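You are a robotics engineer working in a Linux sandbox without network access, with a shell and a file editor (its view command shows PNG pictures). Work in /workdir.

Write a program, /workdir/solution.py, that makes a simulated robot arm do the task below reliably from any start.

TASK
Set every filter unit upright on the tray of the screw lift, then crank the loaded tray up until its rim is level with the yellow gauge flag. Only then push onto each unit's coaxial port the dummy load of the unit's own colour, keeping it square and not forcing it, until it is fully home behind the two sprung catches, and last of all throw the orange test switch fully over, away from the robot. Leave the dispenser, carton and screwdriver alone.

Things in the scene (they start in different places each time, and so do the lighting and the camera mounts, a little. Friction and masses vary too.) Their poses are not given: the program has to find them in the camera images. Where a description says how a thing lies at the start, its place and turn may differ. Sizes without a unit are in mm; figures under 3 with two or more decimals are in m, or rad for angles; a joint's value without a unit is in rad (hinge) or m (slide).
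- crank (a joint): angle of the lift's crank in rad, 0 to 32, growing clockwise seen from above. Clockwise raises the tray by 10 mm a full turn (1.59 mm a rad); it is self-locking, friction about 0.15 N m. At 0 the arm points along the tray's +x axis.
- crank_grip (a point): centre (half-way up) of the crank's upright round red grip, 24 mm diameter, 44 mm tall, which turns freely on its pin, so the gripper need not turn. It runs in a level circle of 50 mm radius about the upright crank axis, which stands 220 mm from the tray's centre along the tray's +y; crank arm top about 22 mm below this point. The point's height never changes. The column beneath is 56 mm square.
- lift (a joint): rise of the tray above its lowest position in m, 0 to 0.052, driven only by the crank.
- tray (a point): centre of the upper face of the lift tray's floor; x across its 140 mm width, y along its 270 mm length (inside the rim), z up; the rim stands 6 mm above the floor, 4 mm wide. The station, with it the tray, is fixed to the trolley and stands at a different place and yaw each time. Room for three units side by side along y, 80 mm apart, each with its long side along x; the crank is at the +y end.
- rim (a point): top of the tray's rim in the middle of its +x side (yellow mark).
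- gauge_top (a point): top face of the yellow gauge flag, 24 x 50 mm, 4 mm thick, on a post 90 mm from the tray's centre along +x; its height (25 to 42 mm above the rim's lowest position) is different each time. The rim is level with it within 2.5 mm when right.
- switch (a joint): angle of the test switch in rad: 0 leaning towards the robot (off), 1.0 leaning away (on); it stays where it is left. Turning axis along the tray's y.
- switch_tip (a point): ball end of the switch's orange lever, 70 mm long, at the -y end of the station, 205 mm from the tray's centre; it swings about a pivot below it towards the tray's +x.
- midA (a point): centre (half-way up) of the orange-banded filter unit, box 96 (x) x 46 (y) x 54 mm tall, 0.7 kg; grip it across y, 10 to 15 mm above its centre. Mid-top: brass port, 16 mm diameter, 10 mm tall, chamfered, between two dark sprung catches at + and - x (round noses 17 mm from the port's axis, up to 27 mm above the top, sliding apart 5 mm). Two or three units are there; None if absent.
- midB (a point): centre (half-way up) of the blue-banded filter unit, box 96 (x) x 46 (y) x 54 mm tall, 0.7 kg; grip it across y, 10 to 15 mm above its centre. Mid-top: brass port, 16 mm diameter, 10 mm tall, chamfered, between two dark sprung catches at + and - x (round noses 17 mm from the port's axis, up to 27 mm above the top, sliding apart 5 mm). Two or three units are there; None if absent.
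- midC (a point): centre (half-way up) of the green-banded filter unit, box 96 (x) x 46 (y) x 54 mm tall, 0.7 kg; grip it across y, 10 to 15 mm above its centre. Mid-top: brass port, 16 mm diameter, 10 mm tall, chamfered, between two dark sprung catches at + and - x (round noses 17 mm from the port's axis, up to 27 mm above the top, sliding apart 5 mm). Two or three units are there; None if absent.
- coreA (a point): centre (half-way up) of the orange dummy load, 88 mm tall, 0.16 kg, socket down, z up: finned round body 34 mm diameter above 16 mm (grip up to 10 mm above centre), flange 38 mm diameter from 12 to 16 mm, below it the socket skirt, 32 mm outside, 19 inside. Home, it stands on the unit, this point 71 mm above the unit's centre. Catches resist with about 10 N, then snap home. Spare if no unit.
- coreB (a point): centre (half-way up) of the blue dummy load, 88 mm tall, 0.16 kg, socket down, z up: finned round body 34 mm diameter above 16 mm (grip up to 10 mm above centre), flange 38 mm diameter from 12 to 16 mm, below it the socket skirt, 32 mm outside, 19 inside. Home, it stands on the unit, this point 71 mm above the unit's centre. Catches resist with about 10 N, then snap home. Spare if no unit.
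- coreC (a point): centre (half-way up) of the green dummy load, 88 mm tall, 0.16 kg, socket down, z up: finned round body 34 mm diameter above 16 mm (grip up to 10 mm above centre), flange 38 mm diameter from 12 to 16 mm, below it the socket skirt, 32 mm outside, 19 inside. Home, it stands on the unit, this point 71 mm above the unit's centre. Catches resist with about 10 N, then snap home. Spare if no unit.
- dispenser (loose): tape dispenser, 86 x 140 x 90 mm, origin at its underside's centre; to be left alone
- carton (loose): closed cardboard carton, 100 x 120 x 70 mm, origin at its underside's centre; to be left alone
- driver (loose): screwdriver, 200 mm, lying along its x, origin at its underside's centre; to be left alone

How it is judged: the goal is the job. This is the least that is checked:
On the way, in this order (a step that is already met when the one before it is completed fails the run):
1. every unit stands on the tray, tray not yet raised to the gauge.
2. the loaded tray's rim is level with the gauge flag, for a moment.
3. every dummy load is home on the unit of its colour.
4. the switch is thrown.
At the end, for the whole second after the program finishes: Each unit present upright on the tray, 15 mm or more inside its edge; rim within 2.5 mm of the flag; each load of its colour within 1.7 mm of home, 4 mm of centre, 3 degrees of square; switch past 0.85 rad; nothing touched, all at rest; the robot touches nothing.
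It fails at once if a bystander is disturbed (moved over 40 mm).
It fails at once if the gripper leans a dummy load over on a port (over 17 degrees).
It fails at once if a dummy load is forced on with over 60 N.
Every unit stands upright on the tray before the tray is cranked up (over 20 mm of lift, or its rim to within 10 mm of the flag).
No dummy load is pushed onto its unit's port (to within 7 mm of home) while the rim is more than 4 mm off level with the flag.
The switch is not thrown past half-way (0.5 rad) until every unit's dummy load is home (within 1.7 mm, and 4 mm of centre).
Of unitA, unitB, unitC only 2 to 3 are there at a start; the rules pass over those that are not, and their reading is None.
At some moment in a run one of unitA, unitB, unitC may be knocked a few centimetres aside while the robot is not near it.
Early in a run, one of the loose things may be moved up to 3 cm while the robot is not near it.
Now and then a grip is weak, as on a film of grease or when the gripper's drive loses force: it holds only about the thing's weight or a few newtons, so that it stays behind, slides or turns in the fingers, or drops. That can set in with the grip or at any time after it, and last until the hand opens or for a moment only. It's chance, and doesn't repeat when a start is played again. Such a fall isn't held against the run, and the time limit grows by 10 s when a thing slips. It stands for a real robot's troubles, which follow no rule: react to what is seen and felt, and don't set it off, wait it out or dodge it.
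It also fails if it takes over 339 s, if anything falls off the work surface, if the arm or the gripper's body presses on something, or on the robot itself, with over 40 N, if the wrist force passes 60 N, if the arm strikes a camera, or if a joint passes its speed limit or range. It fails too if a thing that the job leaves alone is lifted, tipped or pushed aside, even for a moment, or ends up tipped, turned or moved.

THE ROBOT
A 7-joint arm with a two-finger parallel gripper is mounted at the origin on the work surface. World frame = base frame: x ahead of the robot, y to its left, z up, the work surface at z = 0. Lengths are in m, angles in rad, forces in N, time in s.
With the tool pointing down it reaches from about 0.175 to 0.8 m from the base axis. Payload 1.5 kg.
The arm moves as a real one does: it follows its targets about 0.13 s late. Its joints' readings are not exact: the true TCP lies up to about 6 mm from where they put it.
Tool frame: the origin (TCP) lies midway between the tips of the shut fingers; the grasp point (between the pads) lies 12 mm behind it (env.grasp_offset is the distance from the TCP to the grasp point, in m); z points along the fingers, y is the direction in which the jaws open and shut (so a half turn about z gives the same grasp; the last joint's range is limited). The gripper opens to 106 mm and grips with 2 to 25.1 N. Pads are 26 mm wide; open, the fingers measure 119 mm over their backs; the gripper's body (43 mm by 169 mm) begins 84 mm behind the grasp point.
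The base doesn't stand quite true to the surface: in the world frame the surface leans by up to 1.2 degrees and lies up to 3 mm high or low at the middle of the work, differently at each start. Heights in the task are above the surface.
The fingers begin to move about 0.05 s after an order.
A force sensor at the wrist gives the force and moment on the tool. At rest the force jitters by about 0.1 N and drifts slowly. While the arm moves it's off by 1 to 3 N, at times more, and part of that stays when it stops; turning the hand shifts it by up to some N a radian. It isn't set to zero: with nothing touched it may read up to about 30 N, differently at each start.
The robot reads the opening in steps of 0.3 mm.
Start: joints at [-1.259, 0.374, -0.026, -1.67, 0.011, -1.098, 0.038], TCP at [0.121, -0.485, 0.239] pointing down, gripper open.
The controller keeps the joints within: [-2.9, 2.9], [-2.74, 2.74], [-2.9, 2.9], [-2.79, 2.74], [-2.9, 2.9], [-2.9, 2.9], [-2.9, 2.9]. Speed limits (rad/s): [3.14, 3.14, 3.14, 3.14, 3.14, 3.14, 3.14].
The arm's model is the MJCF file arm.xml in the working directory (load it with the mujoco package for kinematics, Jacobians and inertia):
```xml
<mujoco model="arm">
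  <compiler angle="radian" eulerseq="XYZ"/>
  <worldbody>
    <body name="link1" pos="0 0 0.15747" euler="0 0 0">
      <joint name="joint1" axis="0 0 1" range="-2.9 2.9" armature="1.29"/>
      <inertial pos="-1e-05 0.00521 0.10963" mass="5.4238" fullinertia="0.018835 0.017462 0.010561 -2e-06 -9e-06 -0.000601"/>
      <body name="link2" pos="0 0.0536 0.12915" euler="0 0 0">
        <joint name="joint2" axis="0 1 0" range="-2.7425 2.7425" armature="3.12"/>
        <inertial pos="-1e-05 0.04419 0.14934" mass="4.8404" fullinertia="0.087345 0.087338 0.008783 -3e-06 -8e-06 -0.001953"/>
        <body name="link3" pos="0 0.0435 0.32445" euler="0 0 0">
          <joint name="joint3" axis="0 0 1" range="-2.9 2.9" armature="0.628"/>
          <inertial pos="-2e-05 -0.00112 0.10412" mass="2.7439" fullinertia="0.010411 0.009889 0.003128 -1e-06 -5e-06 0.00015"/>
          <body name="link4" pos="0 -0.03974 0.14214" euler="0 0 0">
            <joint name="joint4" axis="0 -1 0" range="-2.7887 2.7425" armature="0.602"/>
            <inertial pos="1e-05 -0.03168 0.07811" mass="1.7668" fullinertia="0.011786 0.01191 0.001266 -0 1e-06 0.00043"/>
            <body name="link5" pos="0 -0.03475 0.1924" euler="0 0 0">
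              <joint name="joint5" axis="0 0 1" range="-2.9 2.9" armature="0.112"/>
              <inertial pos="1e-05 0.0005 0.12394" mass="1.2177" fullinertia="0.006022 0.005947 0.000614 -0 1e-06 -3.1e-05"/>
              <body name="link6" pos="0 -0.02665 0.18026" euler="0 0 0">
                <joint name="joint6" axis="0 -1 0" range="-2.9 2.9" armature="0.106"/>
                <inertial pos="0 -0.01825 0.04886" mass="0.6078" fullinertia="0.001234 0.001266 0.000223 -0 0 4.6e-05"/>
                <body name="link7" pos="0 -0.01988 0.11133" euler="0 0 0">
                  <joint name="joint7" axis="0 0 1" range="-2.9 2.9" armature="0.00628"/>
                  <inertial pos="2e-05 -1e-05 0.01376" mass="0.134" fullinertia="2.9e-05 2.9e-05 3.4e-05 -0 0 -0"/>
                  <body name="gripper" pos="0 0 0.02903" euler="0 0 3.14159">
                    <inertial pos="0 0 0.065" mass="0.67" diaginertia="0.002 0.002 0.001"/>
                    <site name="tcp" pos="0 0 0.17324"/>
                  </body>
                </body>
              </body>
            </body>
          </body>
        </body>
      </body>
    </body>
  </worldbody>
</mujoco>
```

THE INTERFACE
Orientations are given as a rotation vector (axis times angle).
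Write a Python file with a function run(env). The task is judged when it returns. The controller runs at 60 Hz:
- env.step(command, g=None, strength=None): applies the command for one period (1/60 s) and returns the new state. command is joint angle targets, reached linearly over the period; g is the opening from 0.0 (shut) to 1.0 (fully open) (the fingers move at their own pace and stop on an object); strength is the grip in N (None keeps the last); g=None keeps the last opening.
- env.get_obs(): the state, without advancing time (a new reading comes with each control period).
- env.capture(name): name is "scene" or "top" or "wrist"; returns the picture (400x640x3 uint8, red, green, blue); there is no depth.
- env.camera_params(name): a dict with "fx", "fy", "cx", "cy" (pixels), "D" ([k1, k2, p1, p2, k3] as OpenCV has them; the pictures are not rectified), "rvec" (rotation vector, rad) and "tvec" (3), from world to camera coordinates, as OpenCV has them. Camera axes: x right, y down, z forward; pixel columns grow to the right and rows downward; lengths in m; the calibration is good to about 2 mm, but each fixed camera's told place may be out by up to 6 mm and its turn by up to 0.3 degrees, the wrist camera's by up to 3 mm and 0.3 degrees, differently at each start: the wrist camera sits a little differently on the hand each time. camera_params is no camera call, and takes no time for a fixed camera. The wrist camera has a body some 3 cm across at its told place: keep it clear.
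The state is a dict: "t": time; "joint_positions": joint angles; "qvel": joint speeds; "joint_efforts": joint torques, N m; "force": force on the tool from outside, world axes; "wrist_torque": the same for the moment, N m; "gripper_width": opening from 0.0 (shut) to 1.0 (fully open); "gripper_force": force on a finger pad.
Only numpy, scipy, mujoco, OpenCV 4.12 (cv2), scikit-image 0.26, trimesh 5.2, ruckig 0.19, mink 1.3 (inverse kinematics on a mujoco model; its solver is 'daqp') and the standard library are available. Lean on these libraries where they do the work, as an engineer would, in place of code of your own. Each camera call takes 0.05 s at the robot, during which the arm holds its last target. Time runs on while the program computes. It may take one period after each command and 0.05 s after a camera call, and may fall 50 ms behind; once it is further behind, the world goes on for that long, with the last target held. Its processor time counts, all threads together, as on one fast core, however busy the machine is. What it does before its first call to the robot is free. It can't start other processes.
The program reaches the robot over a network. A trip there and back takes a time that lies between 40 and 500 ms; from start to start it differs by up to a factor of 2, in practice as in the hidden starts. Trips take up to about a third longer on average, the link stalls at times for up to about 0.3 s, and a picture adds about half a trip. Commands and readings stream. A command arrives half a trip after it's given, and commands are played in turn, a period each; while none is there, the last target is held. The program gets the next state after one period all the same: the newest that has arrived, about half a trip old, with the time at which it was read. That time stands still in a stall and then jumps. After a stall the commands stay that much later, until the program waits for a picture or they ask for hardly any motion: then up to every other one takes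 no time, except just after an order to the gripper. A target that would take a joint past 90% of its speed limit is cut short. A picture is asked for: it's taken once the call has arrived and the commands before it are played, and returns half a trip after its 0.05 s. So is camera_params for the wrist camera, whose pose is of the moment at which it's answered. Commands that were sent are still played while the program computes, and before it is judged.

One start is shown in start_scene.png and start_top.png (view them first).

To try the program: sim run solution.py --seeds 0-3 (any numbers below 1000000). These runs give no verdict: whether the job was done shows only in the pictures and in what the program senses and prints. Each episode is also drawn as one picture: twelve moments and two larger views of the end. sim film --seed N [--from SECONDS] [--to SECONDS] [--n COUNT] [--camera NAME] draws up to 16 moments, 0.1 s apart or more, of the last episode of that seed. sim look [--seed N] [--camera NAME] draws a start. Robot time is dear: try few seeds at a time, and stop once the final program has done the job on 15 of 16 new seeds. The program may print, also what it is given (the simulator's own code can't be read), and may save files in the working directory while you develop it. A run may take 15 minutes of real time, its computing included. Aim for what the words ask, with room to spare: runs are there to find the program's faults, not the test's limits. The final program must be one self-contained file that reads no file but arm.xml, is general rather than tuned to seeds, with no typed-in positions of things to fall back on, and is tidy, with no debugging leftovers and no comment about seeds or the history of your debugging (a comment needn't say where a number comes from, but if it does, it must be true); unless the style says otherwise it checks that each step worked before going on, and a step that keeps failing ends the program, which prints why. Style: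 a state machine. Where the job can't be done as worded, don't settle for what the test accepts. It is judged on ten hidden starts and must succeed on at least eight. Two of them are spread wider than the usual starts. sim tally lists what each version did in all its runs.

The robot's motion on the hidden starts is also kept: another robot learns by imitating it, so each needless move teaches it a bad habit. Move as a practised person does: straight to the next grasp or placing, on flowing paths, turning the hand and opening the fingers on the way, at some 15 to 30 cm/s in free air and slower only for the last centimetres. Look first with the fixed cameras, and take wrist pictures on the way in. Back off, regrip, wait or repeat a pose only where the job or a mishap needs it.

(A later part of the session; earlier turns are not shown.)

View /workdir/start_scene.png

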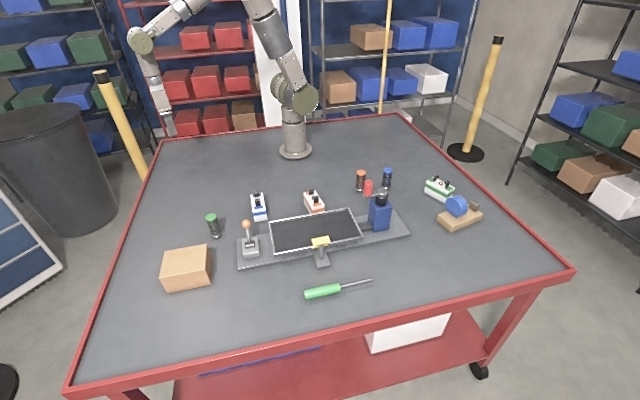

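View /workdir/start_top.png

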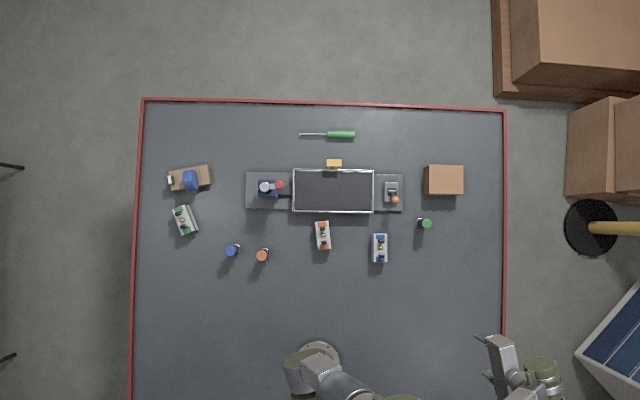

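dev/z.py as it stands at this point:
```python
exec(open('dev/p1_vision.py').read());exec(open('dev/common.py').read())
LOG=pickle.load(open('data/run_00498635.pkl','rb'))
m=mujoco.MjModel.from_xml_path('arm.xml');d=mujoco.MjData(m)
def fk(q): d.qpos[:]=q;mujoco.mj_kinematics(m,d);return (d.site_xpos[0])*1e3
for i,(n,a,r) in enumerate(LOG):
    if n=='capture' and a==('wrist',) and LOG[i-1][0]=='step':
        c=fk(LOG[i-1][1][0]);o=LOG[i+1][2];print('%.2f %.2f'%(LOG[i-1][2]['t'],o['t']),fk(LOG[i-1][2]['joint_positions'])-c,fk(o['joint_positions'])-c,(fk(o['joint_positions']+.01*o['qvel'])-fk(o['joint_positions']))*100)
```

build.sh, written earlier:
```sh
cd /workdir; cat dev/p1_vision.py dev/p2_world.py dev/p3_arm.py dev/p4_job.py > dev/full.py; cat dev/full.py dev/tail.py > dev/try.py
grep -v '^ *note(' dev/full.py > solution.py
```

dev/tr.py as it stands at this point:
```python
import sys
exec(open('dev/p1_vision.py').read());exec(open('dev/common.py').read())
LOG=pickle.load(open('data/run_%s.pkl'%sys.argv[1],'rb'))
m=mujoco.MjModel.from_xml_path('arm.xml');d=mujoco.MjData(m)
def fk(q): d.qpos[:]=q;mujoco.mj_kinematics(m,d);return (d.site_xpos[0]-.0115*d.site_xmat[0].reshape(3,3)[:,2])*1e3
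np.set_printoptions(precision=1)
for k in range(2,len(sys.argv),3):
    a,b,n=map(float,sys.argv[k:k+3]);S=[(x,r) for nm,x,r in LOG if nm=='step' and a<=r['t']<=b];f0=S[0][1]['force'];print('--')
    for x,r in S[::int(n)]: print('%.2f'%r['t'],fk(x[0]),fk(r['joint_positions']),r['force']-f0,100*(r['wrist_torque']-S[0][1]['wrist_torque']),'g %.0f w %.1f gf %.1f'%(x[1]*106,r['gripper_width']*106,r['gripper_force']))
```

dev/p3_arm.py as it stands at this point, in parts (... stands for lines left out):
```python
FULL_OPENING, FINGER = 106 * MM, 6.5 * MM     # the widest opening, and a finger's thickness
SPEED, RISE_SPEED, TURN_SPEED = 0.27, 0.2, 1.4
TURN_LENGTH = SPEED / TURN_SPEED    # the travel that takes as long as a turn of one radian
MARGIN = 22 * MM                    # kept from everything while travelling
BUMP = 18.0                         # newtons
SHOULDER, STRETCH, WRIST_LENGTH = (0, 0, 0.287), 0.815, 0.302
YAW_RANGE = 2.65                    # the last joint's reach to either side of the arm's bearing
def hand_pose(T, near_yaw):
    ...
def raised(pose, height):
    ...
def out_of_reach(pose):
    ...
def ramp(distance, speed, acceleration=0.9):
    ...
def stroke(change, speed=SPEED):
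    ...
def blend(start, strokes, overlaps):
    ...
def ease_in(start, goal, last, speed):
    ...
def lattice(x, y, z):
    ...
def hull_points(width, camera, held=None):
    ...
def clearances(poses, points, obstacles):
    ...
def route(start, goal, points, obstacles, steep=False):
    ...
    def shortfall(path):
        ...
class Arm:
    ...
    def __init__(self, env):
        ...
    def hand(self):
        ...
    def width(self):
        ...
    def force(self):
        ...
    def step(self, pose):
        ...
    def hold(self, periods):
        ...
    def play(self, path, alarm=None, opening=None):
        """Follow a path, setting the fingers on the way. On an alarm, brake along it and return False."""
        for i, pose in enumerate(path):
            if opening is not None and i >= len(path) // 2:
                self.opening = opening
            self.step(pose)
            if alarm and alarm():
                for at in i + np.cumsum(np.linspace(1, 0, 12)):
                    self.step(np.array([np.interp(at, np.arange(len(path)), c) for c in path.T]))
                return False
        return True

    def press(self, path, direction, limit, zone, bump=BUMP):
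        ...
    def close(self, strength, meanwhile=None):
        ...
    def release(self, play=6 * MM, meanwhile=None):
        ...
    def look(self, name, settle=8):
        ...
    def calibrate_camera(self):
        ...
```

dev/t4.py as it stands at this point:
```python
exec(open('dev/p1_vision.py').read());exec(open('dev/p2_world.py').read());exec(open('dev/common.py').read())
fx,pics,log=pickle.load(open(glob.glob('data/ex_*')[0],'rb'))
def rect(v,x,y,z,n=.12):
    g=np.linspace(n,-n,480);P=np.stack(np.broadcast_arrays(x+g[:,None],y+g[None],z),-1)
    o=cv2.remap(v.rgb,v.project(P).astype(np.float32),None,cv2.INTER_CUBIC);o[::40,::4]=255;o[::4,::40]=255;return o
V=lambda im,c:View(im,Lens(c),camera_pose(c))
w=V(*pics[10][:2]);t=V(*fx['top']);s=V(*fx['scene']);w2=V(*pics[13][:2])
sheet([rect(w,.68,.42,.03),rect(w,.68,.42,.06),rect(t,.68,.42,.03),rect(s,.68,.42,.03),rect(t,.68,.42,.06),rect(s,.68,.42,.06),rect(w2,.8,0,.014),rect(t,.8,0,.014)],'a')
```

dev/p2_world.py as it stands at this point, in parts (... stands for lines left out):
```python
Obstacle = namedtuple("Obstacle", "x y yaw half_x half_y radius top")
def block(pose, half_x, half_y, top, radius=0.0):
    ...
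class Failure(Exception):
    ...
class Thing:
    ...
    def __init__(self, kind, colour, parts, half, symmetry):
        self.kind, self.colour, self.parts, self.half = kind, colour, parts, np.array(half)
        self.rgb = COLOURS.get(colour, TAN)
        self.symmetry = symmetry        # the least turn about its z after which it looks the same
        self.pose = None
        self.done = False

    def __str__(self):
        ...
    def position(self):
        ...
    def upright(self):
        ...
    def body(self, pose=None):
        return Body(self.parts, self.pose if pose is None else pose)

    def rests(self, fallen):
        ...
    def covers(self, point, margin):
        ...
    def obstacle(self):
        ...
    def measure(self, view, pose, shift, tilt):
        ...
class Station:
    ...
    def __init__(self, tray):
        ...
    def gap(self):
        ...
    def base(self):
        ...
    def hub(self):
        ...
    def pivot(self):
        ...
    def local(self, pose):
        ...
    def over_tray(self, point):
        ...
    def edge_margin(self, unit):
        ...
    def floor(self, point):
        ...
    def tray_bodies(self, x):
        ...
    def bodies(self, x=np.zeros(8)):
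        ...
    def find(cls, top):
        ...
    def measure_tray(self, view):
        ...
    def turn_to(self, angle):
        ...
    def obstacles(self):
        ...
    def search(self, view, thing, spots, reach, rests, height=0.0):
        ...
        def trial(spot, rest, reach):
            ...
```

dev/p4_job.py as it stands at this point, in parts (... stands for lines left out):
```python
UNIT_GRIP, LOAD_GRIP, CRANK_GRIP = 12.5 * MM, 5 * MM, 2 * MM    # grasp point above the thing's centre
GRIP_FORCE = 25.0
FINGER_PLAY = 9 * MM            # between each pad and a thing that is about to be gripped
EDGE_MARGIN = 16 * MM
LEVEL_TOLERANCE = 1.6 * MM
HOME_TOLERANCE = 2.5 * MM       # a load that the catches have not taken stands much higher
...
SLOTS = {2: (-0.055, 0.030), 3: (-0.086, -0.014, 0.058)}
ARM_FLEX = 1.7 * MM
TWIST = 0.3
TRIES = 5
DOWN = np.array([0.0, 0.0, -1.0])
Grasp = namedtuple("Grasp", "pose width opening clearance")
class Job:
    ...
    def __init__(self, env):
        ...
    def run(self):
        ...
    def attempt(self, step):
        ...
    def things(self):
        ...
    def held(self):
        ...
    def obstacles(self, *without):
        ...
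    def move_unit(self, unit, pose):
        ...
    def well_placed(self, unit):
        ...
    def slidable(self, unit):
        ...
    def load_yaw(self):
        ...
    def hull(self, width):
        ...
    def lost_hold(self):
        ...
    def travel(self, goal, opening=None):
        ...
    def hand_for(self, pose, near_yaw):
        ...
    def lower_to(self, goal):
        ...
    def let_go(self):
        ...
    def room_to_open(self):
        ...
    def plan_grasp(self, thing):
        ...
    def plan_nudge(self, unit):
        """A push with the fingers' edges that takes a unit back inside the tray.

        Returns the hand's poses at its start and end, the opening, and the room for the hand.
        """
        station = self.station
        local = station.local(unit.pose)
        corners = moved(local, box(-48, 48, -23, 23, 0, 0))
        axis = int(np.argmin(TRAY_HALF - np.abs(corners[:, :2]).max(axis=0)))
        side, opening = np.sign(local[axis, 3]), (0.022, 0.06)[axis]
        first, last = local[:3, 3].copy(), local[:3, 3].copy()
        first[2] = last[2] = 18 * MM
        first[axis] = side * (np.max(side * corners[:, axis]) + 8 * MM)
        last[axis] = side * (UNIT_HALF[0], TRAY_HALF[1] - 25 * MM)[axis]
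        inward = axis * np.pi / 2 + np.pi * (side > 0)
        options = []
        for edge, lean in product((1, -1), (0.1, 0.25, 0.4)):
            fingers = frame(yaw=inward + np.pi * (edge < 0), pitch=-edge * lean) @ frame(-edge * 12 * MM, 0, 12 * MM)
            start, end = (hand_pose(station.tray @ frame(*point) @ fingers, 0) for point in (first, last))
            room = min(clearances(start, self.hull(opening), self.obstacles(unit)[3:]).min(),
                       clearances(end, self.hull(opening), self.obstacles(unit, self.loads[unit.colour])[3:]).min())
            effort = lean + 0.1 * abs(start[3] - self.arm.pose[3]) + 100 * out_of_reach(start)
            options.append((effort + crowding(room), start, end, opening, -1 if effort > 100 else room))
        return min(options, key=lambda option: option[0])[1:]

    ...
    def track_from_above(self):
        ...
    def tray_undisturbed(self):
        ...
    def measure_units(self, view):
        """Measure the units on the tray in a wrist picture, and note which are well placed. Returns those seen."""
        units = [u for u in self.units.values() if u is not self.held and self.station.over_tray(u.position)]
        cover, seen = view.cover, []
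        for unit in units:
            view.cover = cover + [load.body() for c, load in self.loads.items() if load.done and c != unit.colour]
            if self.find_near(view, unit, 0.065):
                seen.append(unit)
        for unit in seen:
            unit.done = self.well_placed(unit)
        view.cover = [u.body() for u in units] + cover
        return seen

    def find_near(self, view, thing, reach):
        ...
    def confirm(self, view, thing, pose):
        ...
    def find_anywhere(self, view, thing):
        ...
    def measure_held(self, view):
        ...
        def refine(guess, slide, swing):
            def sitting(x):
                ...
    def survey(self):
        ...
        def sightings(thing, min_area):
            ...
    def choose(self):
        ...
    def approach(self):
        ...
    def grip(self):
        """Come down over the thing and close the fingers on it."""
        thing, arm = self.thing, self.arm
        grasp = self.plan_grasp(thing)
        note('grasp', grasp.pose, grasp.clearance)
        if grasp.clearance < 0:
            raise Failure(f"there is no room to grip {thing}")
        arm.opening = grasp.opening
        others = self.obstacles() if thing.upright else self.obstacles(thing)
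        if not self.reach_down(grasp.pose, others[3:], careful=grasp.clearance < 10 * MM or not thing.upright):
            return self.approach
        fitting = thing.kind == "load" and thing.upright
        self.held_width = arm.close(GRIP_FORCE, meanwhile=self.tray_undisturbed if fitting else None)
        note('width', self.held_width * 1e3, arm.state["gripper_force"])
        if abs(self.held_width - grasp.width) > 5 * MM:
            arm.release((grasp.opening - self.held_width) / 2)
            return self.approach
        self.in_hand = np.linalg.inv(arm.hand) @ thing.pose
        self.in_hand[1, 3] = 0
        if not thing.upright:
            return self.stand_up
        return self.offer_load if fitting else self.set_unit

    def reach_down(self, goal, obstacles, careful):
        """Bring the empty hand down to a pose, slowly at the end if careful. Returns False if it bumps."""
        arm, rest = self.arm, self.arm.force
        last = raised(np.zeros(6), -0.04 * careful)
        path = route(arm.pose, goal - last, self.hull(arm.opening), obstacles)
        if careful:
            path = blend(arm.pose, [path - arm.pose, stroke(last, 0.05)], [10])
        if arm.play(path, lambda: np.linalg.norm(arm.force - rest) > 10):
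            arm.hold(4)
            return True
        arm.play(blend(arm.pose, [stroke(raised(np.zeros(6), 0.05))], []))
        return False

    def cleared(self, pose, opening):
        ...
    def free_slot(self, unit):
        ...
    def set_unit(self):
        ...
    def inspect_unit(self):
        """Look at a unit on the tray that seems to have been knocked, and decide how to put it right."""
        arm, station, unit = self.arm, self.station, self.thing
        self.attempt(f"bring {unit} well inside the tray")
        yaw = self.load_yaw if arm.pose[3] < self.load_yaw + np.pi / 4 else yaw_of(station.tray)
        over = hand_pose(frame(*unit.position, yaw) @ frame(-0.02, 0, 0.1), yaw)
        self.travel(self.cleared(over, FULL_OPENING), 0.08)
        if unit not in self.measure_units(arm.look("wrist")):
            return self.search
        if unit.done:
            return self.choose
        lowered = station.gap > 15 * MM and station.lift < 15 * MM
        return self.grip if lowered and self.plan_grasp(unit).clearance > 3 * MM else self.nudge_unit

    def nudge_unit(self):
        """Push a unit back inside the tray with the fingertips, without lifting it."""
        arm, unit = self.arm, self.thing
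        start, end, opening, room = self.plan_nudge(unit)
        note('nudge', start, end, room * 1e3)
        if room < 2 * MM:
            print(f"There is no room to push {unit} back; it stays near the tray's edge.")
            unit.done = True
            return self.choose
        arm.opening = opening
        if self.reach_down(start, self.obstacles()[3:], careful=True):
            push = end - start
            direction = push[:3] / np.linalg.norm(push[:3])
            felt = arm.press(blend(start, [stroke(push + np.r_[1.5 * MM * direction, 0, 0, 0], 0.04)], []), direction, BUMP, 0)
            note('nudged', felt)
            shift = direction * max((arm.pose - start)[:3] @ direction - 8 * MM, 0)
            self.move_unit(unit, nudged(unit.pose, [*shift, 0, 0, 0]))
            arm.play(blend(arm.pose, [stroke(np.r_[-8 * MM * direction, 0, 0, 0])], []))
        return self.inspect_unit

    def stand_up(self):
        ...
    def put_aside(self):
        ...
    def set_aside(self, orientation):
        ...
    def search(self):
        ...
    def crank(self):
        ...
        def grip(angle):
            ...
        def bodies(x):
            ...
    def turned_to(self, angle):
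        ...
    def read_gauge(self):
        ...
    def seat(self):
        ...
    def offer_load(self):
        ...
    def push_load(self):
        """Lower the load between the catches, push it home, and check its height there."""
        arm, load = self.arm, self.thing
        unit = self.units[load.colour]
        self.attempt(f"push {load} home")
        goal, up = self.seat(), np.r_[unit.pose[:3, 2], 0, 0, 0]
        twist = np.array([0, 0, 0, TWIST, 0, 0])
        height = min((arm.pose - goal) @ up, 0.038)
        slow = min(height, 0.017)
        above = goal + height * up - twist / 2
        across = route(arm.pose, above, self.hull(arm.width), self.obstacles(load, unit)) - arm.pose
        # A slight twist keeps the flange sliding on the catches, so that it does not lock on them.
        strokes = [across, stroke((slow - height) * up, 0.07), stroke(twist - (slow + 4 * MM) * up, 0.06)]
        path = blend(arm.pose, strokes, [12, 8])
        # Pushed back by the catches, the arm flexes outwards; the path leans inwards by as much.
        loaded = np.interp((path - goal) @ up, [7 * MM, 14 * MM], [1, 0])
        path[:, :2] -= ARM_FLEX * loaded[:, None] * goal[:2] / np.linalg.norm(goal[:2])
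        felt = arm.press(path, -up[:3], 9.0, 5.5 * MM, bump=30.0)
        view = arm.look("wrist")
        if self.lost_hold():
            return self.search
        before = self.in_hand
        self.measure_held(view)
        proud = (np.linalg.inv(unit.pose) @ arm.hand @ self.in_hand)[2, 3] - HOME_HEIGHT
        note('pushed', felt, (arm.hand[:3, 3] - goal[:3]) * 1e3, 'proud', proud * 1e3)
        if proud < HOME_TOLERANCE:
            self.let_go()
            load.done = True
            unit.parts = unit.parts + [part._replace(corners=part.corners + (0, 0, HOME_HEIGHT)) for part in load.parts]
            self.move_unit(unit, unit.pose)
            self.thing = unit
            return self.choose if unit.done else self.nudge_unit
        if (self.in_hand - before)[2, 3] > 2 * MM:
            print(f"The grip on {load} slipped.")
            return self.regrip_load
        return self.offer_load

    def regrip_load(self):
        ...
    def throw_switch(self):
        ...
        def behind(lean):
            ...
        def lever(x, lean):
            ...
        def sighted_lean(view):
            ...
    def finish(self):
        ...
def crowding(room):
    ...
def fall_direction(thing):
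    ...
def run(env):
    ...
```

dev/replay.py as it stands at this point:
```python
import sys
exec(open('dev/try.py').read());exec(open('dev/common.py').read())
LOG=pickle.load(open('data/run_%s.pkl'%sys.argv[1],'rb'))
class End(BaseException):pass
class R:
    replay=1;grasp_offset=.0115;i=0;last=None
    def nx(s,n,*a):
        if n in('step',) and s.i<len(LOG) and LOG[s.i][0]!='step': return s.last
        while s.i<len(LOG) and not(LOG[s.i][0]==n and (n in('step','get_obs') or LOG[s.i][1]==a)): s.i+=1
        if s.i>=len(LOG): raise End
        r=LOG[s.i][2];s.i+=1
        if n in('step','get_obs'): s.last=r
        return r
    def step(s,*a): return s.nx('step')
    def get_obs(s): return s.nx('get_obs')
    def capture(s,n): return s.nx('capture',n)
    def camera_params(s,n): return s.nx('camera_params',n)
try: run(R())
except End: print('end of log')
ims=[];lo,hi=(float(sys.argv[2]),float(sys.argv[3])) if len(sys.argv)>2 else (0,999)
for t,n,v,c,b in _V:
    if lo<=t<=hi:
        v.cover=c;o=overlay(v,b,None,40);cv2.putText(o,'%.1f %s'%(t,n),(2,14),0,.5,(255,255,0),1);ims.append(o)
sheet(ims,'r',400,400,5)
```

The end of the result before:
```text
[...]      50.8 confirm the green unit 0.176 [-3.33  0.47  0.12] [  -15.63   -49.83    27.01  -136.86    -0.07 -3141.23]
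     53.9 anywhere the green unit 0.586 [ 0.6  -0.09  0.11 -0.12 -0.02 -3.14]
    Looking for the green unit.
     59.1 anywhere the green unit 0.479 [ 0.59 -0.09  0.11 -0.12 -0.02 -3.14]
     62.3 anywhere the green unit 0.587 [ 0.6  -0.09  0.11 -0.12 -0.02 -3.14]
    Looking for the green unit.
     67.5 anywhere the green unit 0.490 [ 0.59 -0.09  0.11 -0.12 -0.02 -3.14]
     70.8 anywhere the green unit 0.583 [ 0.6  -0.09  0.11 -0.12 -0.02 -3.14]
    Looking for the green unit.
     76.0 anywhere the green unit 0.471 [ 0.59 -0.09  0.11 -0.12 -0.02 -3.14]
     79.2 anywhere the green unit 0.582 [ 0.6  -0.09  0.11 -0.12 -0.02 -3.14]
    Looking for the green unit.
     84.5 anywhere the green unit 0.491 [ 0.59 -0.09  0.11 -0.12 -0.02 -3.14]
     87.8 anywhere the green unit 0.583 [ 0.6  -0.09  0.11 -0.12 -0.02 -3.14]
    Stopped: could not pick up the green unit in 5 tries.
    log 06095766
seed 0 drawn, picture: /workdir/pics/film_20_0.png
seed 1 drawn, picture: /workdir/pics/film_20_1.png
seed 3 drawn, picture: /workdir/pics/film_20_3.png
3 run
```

```bash
cd /workdir; python dev/tr.py 06095766 45.2 47.6 9; cat > dev/im.py <<'E'
import sys
exec(open('dev/p1_vision.py').read());exec(open('dev/common.py').read())
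LOG=pickle.load(open('data/run_%s.pkl'%sys.argv[1],'rb'));t=0;I=[]
for n,a,r in LOG:
    if n=='step':t=r['t']
    if n=='capture' and float(sys.argv[2])<=t<=float(sys.argv[3]) and a[0] in sys.argv[4]:
        r=r.copy();cv2.putText(r,'%.1f'%t,(2,14),0,.5,(255,255,0),1);I.append(r)
sheet(I,'a',640,400,3)
E
python dev/im.py 06095766 41 55 wrist,top
```

View /workdir/pics/a.png

```text
--
45.20 [595.2 -90.5 180.4] [595.6 -91.  177.7] [0. 0. 0.] [0. 0. 0.] g 22 w 40.6 gf 0.0
45.35 [595.2 -90.5 196.2] [595.  -90.7 177.4] [ 0.9 -0.  -1.8] [ -5.9 -18.7   0.4] g 22 w 33.5 gf 25.0
45.50 [595.  -90.5 220.6] [593.2 -89.9 184.1] [ 0.1  0.7 -4.8] [ -1.1 -32.4  -0.3] g 22 w 33.5 gf 25.0
45.66 [591.9 -90.6 236.3] [595.  -90.8 211.4] [-0.2 -0.2  0.2] [-0.1 -3.7 -0.5] g 22 w 33.5 gf 25.0
45.80 [584.1 -90.7 238.4] [593.7 -90.9 230.7] [ 1.3  0.3 -0.6] [ 1.3 -3.6 -0.9] g 22 w 33.5 gf 25.0
45.96 [574.1 -90.8 238.4] [588.1 -91.7 239.3] [-0.6  1.  -1. ] [ 1.8 -2.2 -1.6] g 22 w 33.5 gf 25.0
46.11 [564.  -91.  238.4] [578.4 -91.6 239.8] [-1.7  1.9 -2.7] [ 2.4  2.  -1.4] g 22 w 33.5 gf 25.0
46.25 [553.9 -91.1 238.4] [568.9 -91.5 240.1] [-1.6  1.4 -1.4] [ 2.3  3.1 -1.7] g 22 w 33.5 gf 25.0
46.40 [543.8 -91.3 238.4] [559.  -91.  240.4] [-1.6  1.2 -1.5] [ 3.9  4.5 -2.2] g 22 w 33.5 gf 25.0
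46.56 [534.1 -91.4 237. ] [548.3 -91.5 240.6] [-1.8  1.3 -3.2] [ 4.2  7.3 -2.4] g 22 w 33.5 gf 25.0
46.71 [527.8 -91.5 222.5] [538.4 -91.9 240.5] [-2.8  0.8 -2. ] [ 2.9  9.9 -3.6] g 22 w 33.5 gf 25.0
46.86 [526.1 -91.6 194.3] [531.2 -92.5 232.8] [-2.5  0.7 -0.3] [-0.5 11.8 -4.4] g 22 w 33.5 gf 25.0
47.01 [526.  -91.6 165.5] [528.1 -92.5 210.2] [-2.7  0.6 -1.7] [-0.4 11.5 -5. ] g 22 w 33.5 gf 25.0
47.16 [526.  -91.6 148.9] [527.4 -92.  180.6] [-1.3  0.4 -2.5] [-0.1 10.7 -4.4] g 22 w 33.5 gf 25.0
47.31 [526.  -91.6 142.6] [525.  -91.8 159.6] [-12.8   3.7  20.1] [ 76.1 132.7   7. ] g 22 w 33.5 gf 25.0
47.45 [526.  -91.6 139.3] [523.7 -92.4 152. ] [-12.8   3.7  15.8] [ 53.5 167.4   4.6] g 22 w 33.5 gf 25.0
```

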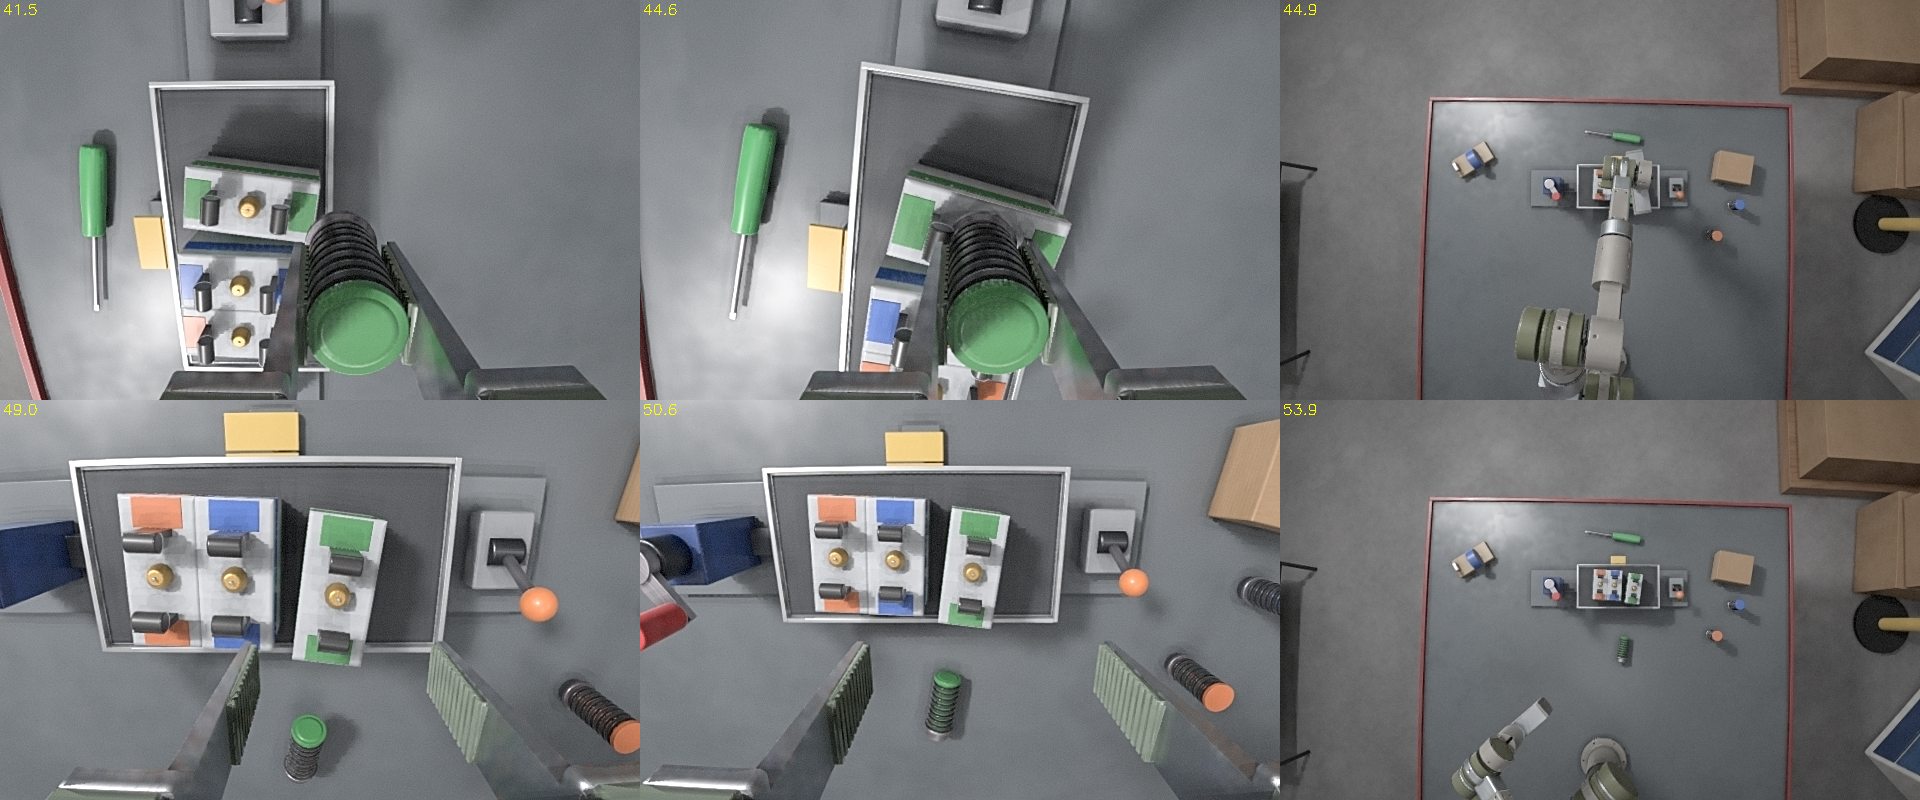

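```bash
cd /workdir; python - <<'E'
exec(open('dev/ed.py').read())
J='p4_job.py'
sub('p3_arm.py',("if opening is not None and i >= len(path) // 2:","if opening is not None and (np.linalg.norm((pose - path[0])[:3]) > 0.08 or i > 0.8 * len(path)):"),
("Follow a path, setting the fingers on the way.","Follow a path, setting the fingers once under way."))
sub('p2_world.py',("        self.done = False\n","        self.done = False\n        self.rider = []                 # the parts of the load that sits on a unit\n"),("Body(self.parts, self.pose","Body(self.parts + self.rider, self.pose"))
sub(J,("            unit.parts = unit.parts + [part._replace(corners=part.corners + (0, 0, HOME_HEIGHT)) for part in load.parts]","            unit.rider = [Part(part.corners + (0, 0, HOME_HEIGHT), part.rgb, False) for part in load.parts]"),
("[load.body() for c, load in self.loads.items() if load.done and c != unit.colour]","[other.body() for other in units if other is not unit]"),
("        arm.opening = grasp.opening\n        others","        arm.opening = grasp.opening\n        others"),
("self.reach_down(grasp.pose, others[3:],","self.reach_down(grasp.pose, grasp.opening, others[3:],"),
("        arm.opening = opening\n        if self.reach_down(start, self","        if self.reach_down(start, opening, self"),
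("def reach_down(self, goal, obstacles, careful):","def reach_down(self, goal, opening, obstacles, careful):"),
("""        path = route(arm.pose, goal - last, self.hull(arm.opening), obstacles)""","""        path = route(arm.pose, goal - last, self.hull(max(opening, arm.opening)), obstacles)"""),
("lambda: np.linalg.norm(arm.force - rest) > 10):","lambda: arm.force[2] - rest[2] > 12, opening):"),
("""        if unit not in self.measure_units(arm.look("wrist")):
            return self.search
""","""        view, load = arm.look("wrist"), self.loads[unit.colour]
        if load.done and view.match([load.body()], 0.065, 2.5 * MM)[0] < 0.45:
            load.done, unit.rider, self.thing = False, [], load
            return self.search
        if unit not in self.measure_units(view):
            return self.search
"""),
("        for edge, lean in product((1, -1), (0.1, 0.25, 0.4)):\n            fingers = frame(yaw=inward + np.pi * (edge < 0), pitch=-edge * lean) @ frame(-edge * 12 * MM, 0, 12 * MM)",
 "        fixtures = station.obstacles()[2:] + [t.obstacle() for t in self.loads.values() if t.colour != unit.colour]\n        for edge, lean, aside in product((1, -1), (0.1, 0.25, 0.4), (0, -4 * MM, 4 * MM)):\n            fingers = frame(yaw=inward + np.pi * (edge < 0), pitch=-edge * lean) @ frame(-edge * 12 * MM, aside, 12 * MM)"),
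("self.obstacles(unit, self.loads[unit.colour])[3:]).min())","fixtures).min())"),("effort = lean + 0.1 *","effort = lean + 30 * abs(aside) + 0.1 *"),("(0.022, 0.06)[axis]","(0.018, 0.06)[axis]"))
E
sh dev/build.sh; cat > dev/z.py <<'E'
exec(open('dev/try.py').read());exec(open('dev/common.py').read())
import subprocess
LOG=pickle.load(open('data/run_06095766.pkl','rb'))
src=open('dev/replay.py').read();exec(src[src.index('class End'):src.index('try: run')])
j=Job(_Env(R()));s=j.survey
while _T[0]<44.7: s=s()
print(s);j.loads['green'].done=False;j.units['green'].rider=[];_V.clear();t=0
for i,(n,a,r) in enumerate(LOG):
    if n=='step':t=r['t'];j.arm.state=r
    if n=='capture' and 48<t<55:
        if a[0]=='wrist': j.arm.state=LOG[i+1][2];h=j.arm.hand;v=View(r,j.arm.lenses['wrist'],h@j.arm.mount,[Body(finger_parts(j.arm.width),h)])
        else: v=View(r,j.arm.lenses[a[0]],j.arm.cameras[a[0]])
        t0=_tm.time();sc,p=j.find_anywhere(v,j.loads['green']);print(_tm.time()-t0)
        if a[0]=='wrist': c=list(v.cover);j.confirm(v,j.loads['green'],p);print(j.plan_grasp(j.loads['green']));j.measure_units(v);v.cover=c
ims=[]
for t,n,v,c,b in _V: v.cover=c;ims.append(overlay(v,b,None,30))
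sheet(ims,'r',400,400,5)
E
python dev/z.py | tail -22
```

View /workdir/pics/r.png

```text
 41.7 confirm the green unit 0.902 [ 0.68 -0.32  1.49] [ -11.66  -50.07   28.64 -129.68   -0.14   -1.77]
 41.7 tray 0.954 [609.57 -39.48  79.81  19.08 -17.8    3.96] -0.212 [2.37 2.92 1.09 0.43]
 44.8 held 0.829 [  -0.55   -0.62   -3.94 1550.77    1.11   23.05]
 44.8 pushed 5.758 [-1.64  0.26 -3.07] proud -2.891
<bound method Job.nudge_unit of <__main__.Job object at 0x7f619b7c1400>>
 45.1 anywhere the green load 0.783 [ 0.37 -0.07  0.02  0.24  1.55  0.24]
0.06459975242614746
 45.1 confirm the green load 0.430 [-230.48   22.62 -160.7 ] [-245.1   -23.73  -58.75 -273.74 1556.48 -148.12]
 45.1 confirm the green load 0.864 [-205.47   21.16 -149.81] [-219.93  -25.62  -48.3   135.05 1228.25  245.55]
Grasp(pose=array([ 0.39, -0.07,  0.03, -0.11,  0.61, -0.  ]), width=0.034, opening=0.052000000000000005, clearance=np.float32(0.013649393))
 45.1 confirm the orange unit 0.808 [-1.03  1.22  0.03] [ -0.91  58.87  25.94 -41.12   0.11  -0.6 ]
 45.1 confirm the blue unit 0.831 [-0.66  0.88  1.54] [ -3.13  12.35  26.71 -39.84   0.17   0.38]
 45.1 confirm the green unit 0.943 [-1.18 -0.   -1.05] [ -13.53  -50.34   25.91 -128.85    0.15    0.21]
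 45.1 anywhere the green load 0.763 [ 0.39 -0.07  0.02  0.24  1.55  0.12]
0.059870004653930664
 45.1 confirm the green load 0.532 [  2.1   -5.1  -11.26] [ -218.13   -30.8    -59.57 -3103.38  1564.87  3088.84]
Grasp(pose=array([ 0.39, -0.07,  0.02,  0.11,  0.53, -0.  ]), width=0.034, opening=0.052000000000000005, clearance=np.float32(0.017270014))
 45.1 confirm the orange unit 0.965 [ 0.1  -0.49 -0.07] [ -0.82  58.38  25.87 -41.49   0.09  -0.37]
 45.1 confirm the blue unit 0.682 [-0.19  0.09 -1.12] [ -3.33  12.44  25.6  -38.21   0.18   0.04]
 45.1 confirm the green unit 0.959 [-0.03 -0.2  -0.38] [ -13.58  -50.54   25.53 -128.79   -0.13    0.1 ]
 45.1 anywhere the green load 0.638 [ 0.4  -0.08  0.02  0.24  1.55 -2.71]
0.046785831451416016
```

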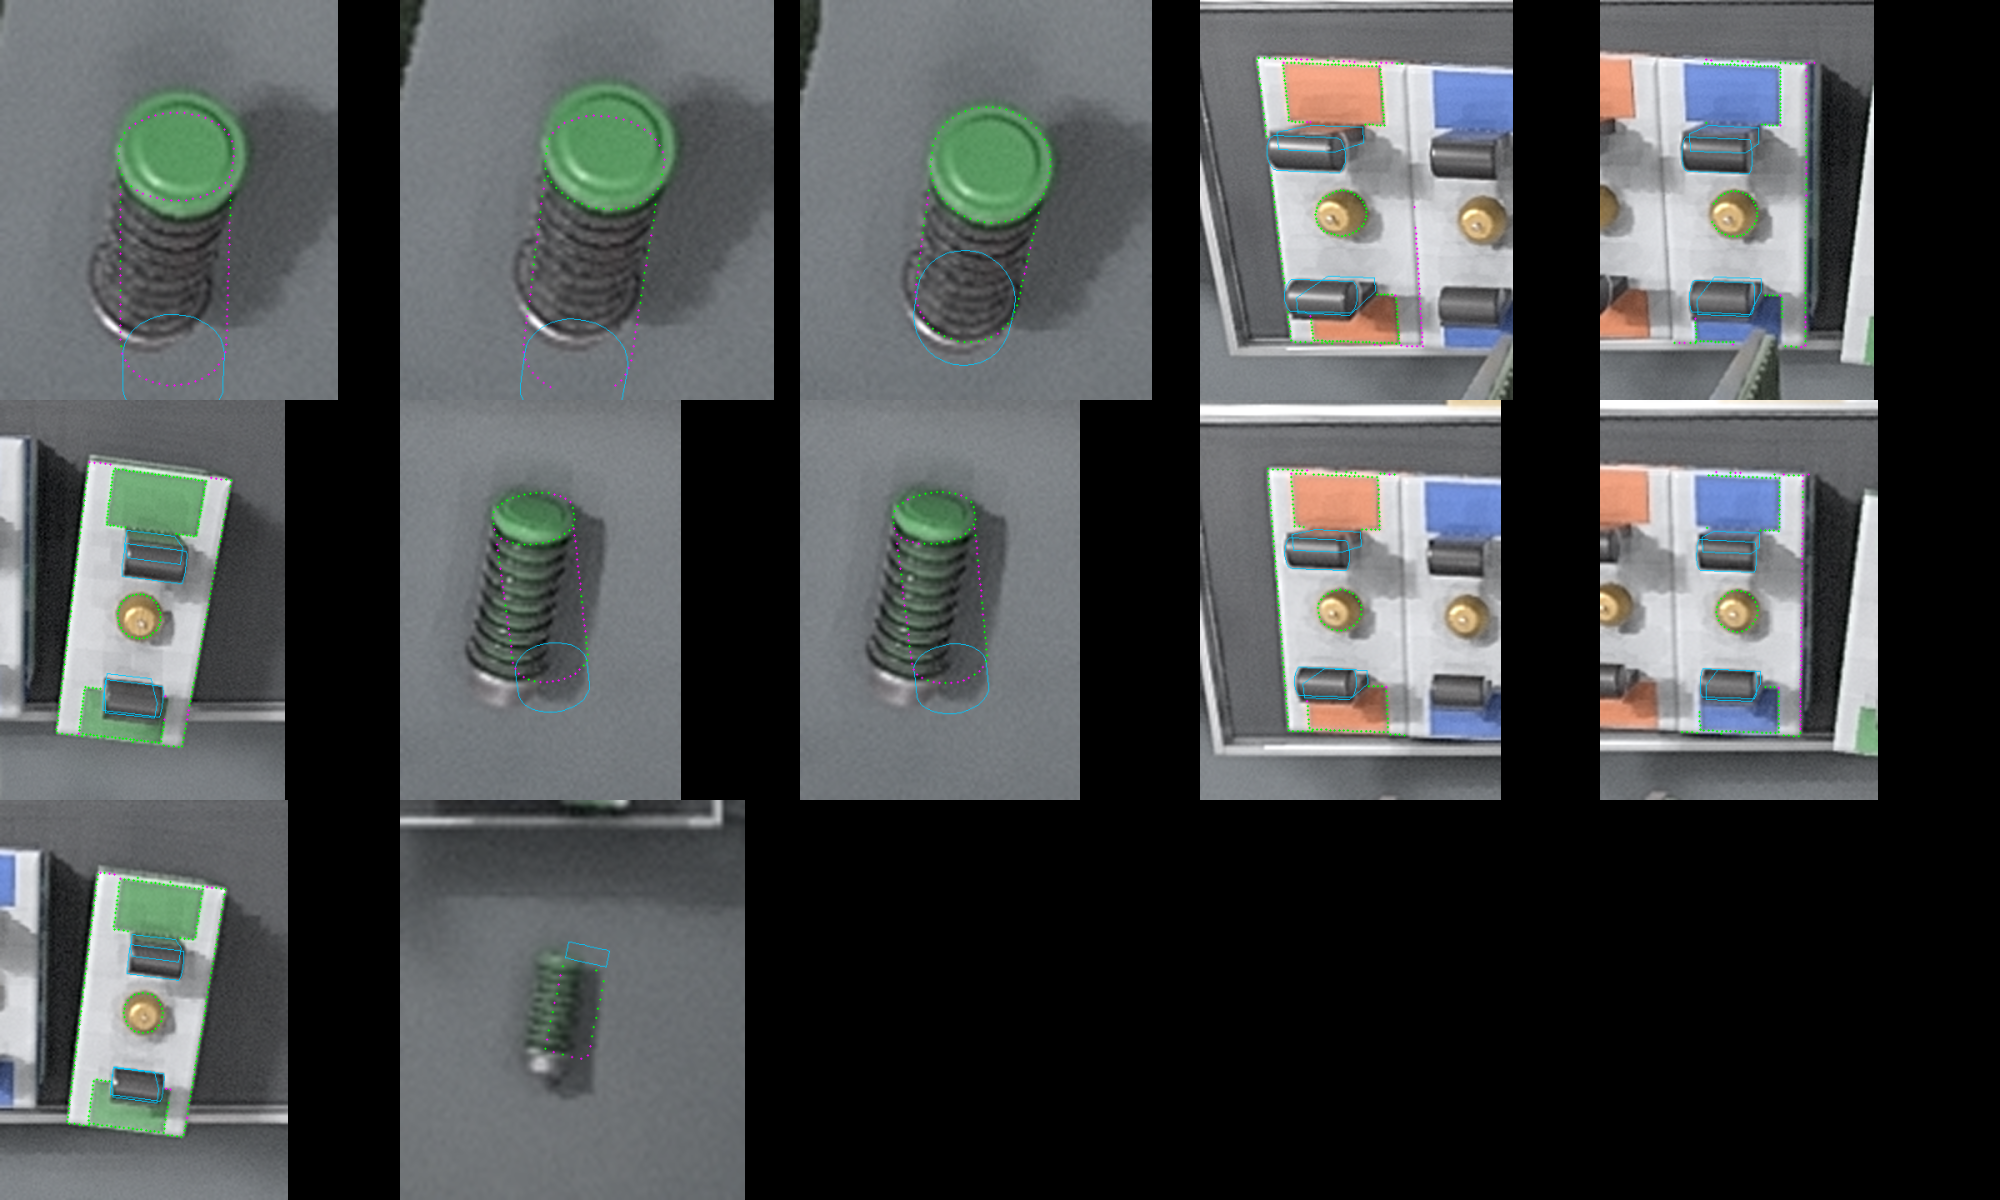

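```bash
cd /workdir; cat >> dev/z.py <<'E'
v=_V[5][2];print(_V[5][:2])
def rect(v,T,n=.06):
    g=np.linspace(n,-n,960);P=moved(T,np.stack(np.broadcast_arrays(g[:,None],g[None],0.),-1).reshape(-1,3)).reshape(960,960,3)
    o=cv2.remap(v.rgb,v.project(P).astype(np.float32),None,cv2.INTER_CUBIC);o[::80,::4]=255;o[::4,::80]=255;return o
z=j.station.floor(np.array([.39,-.06,0]))[2,3]
sheet([rect(v,frame(.39,-.061,z+.018,-.12)),rect(v,frame(.385,-.061,z+.035,-.12))],'a',960,960,2)
E
python dev/z.py | tail -1
```

View /workdir/pics/a.png

```text
(45.075, 'confirm')
```

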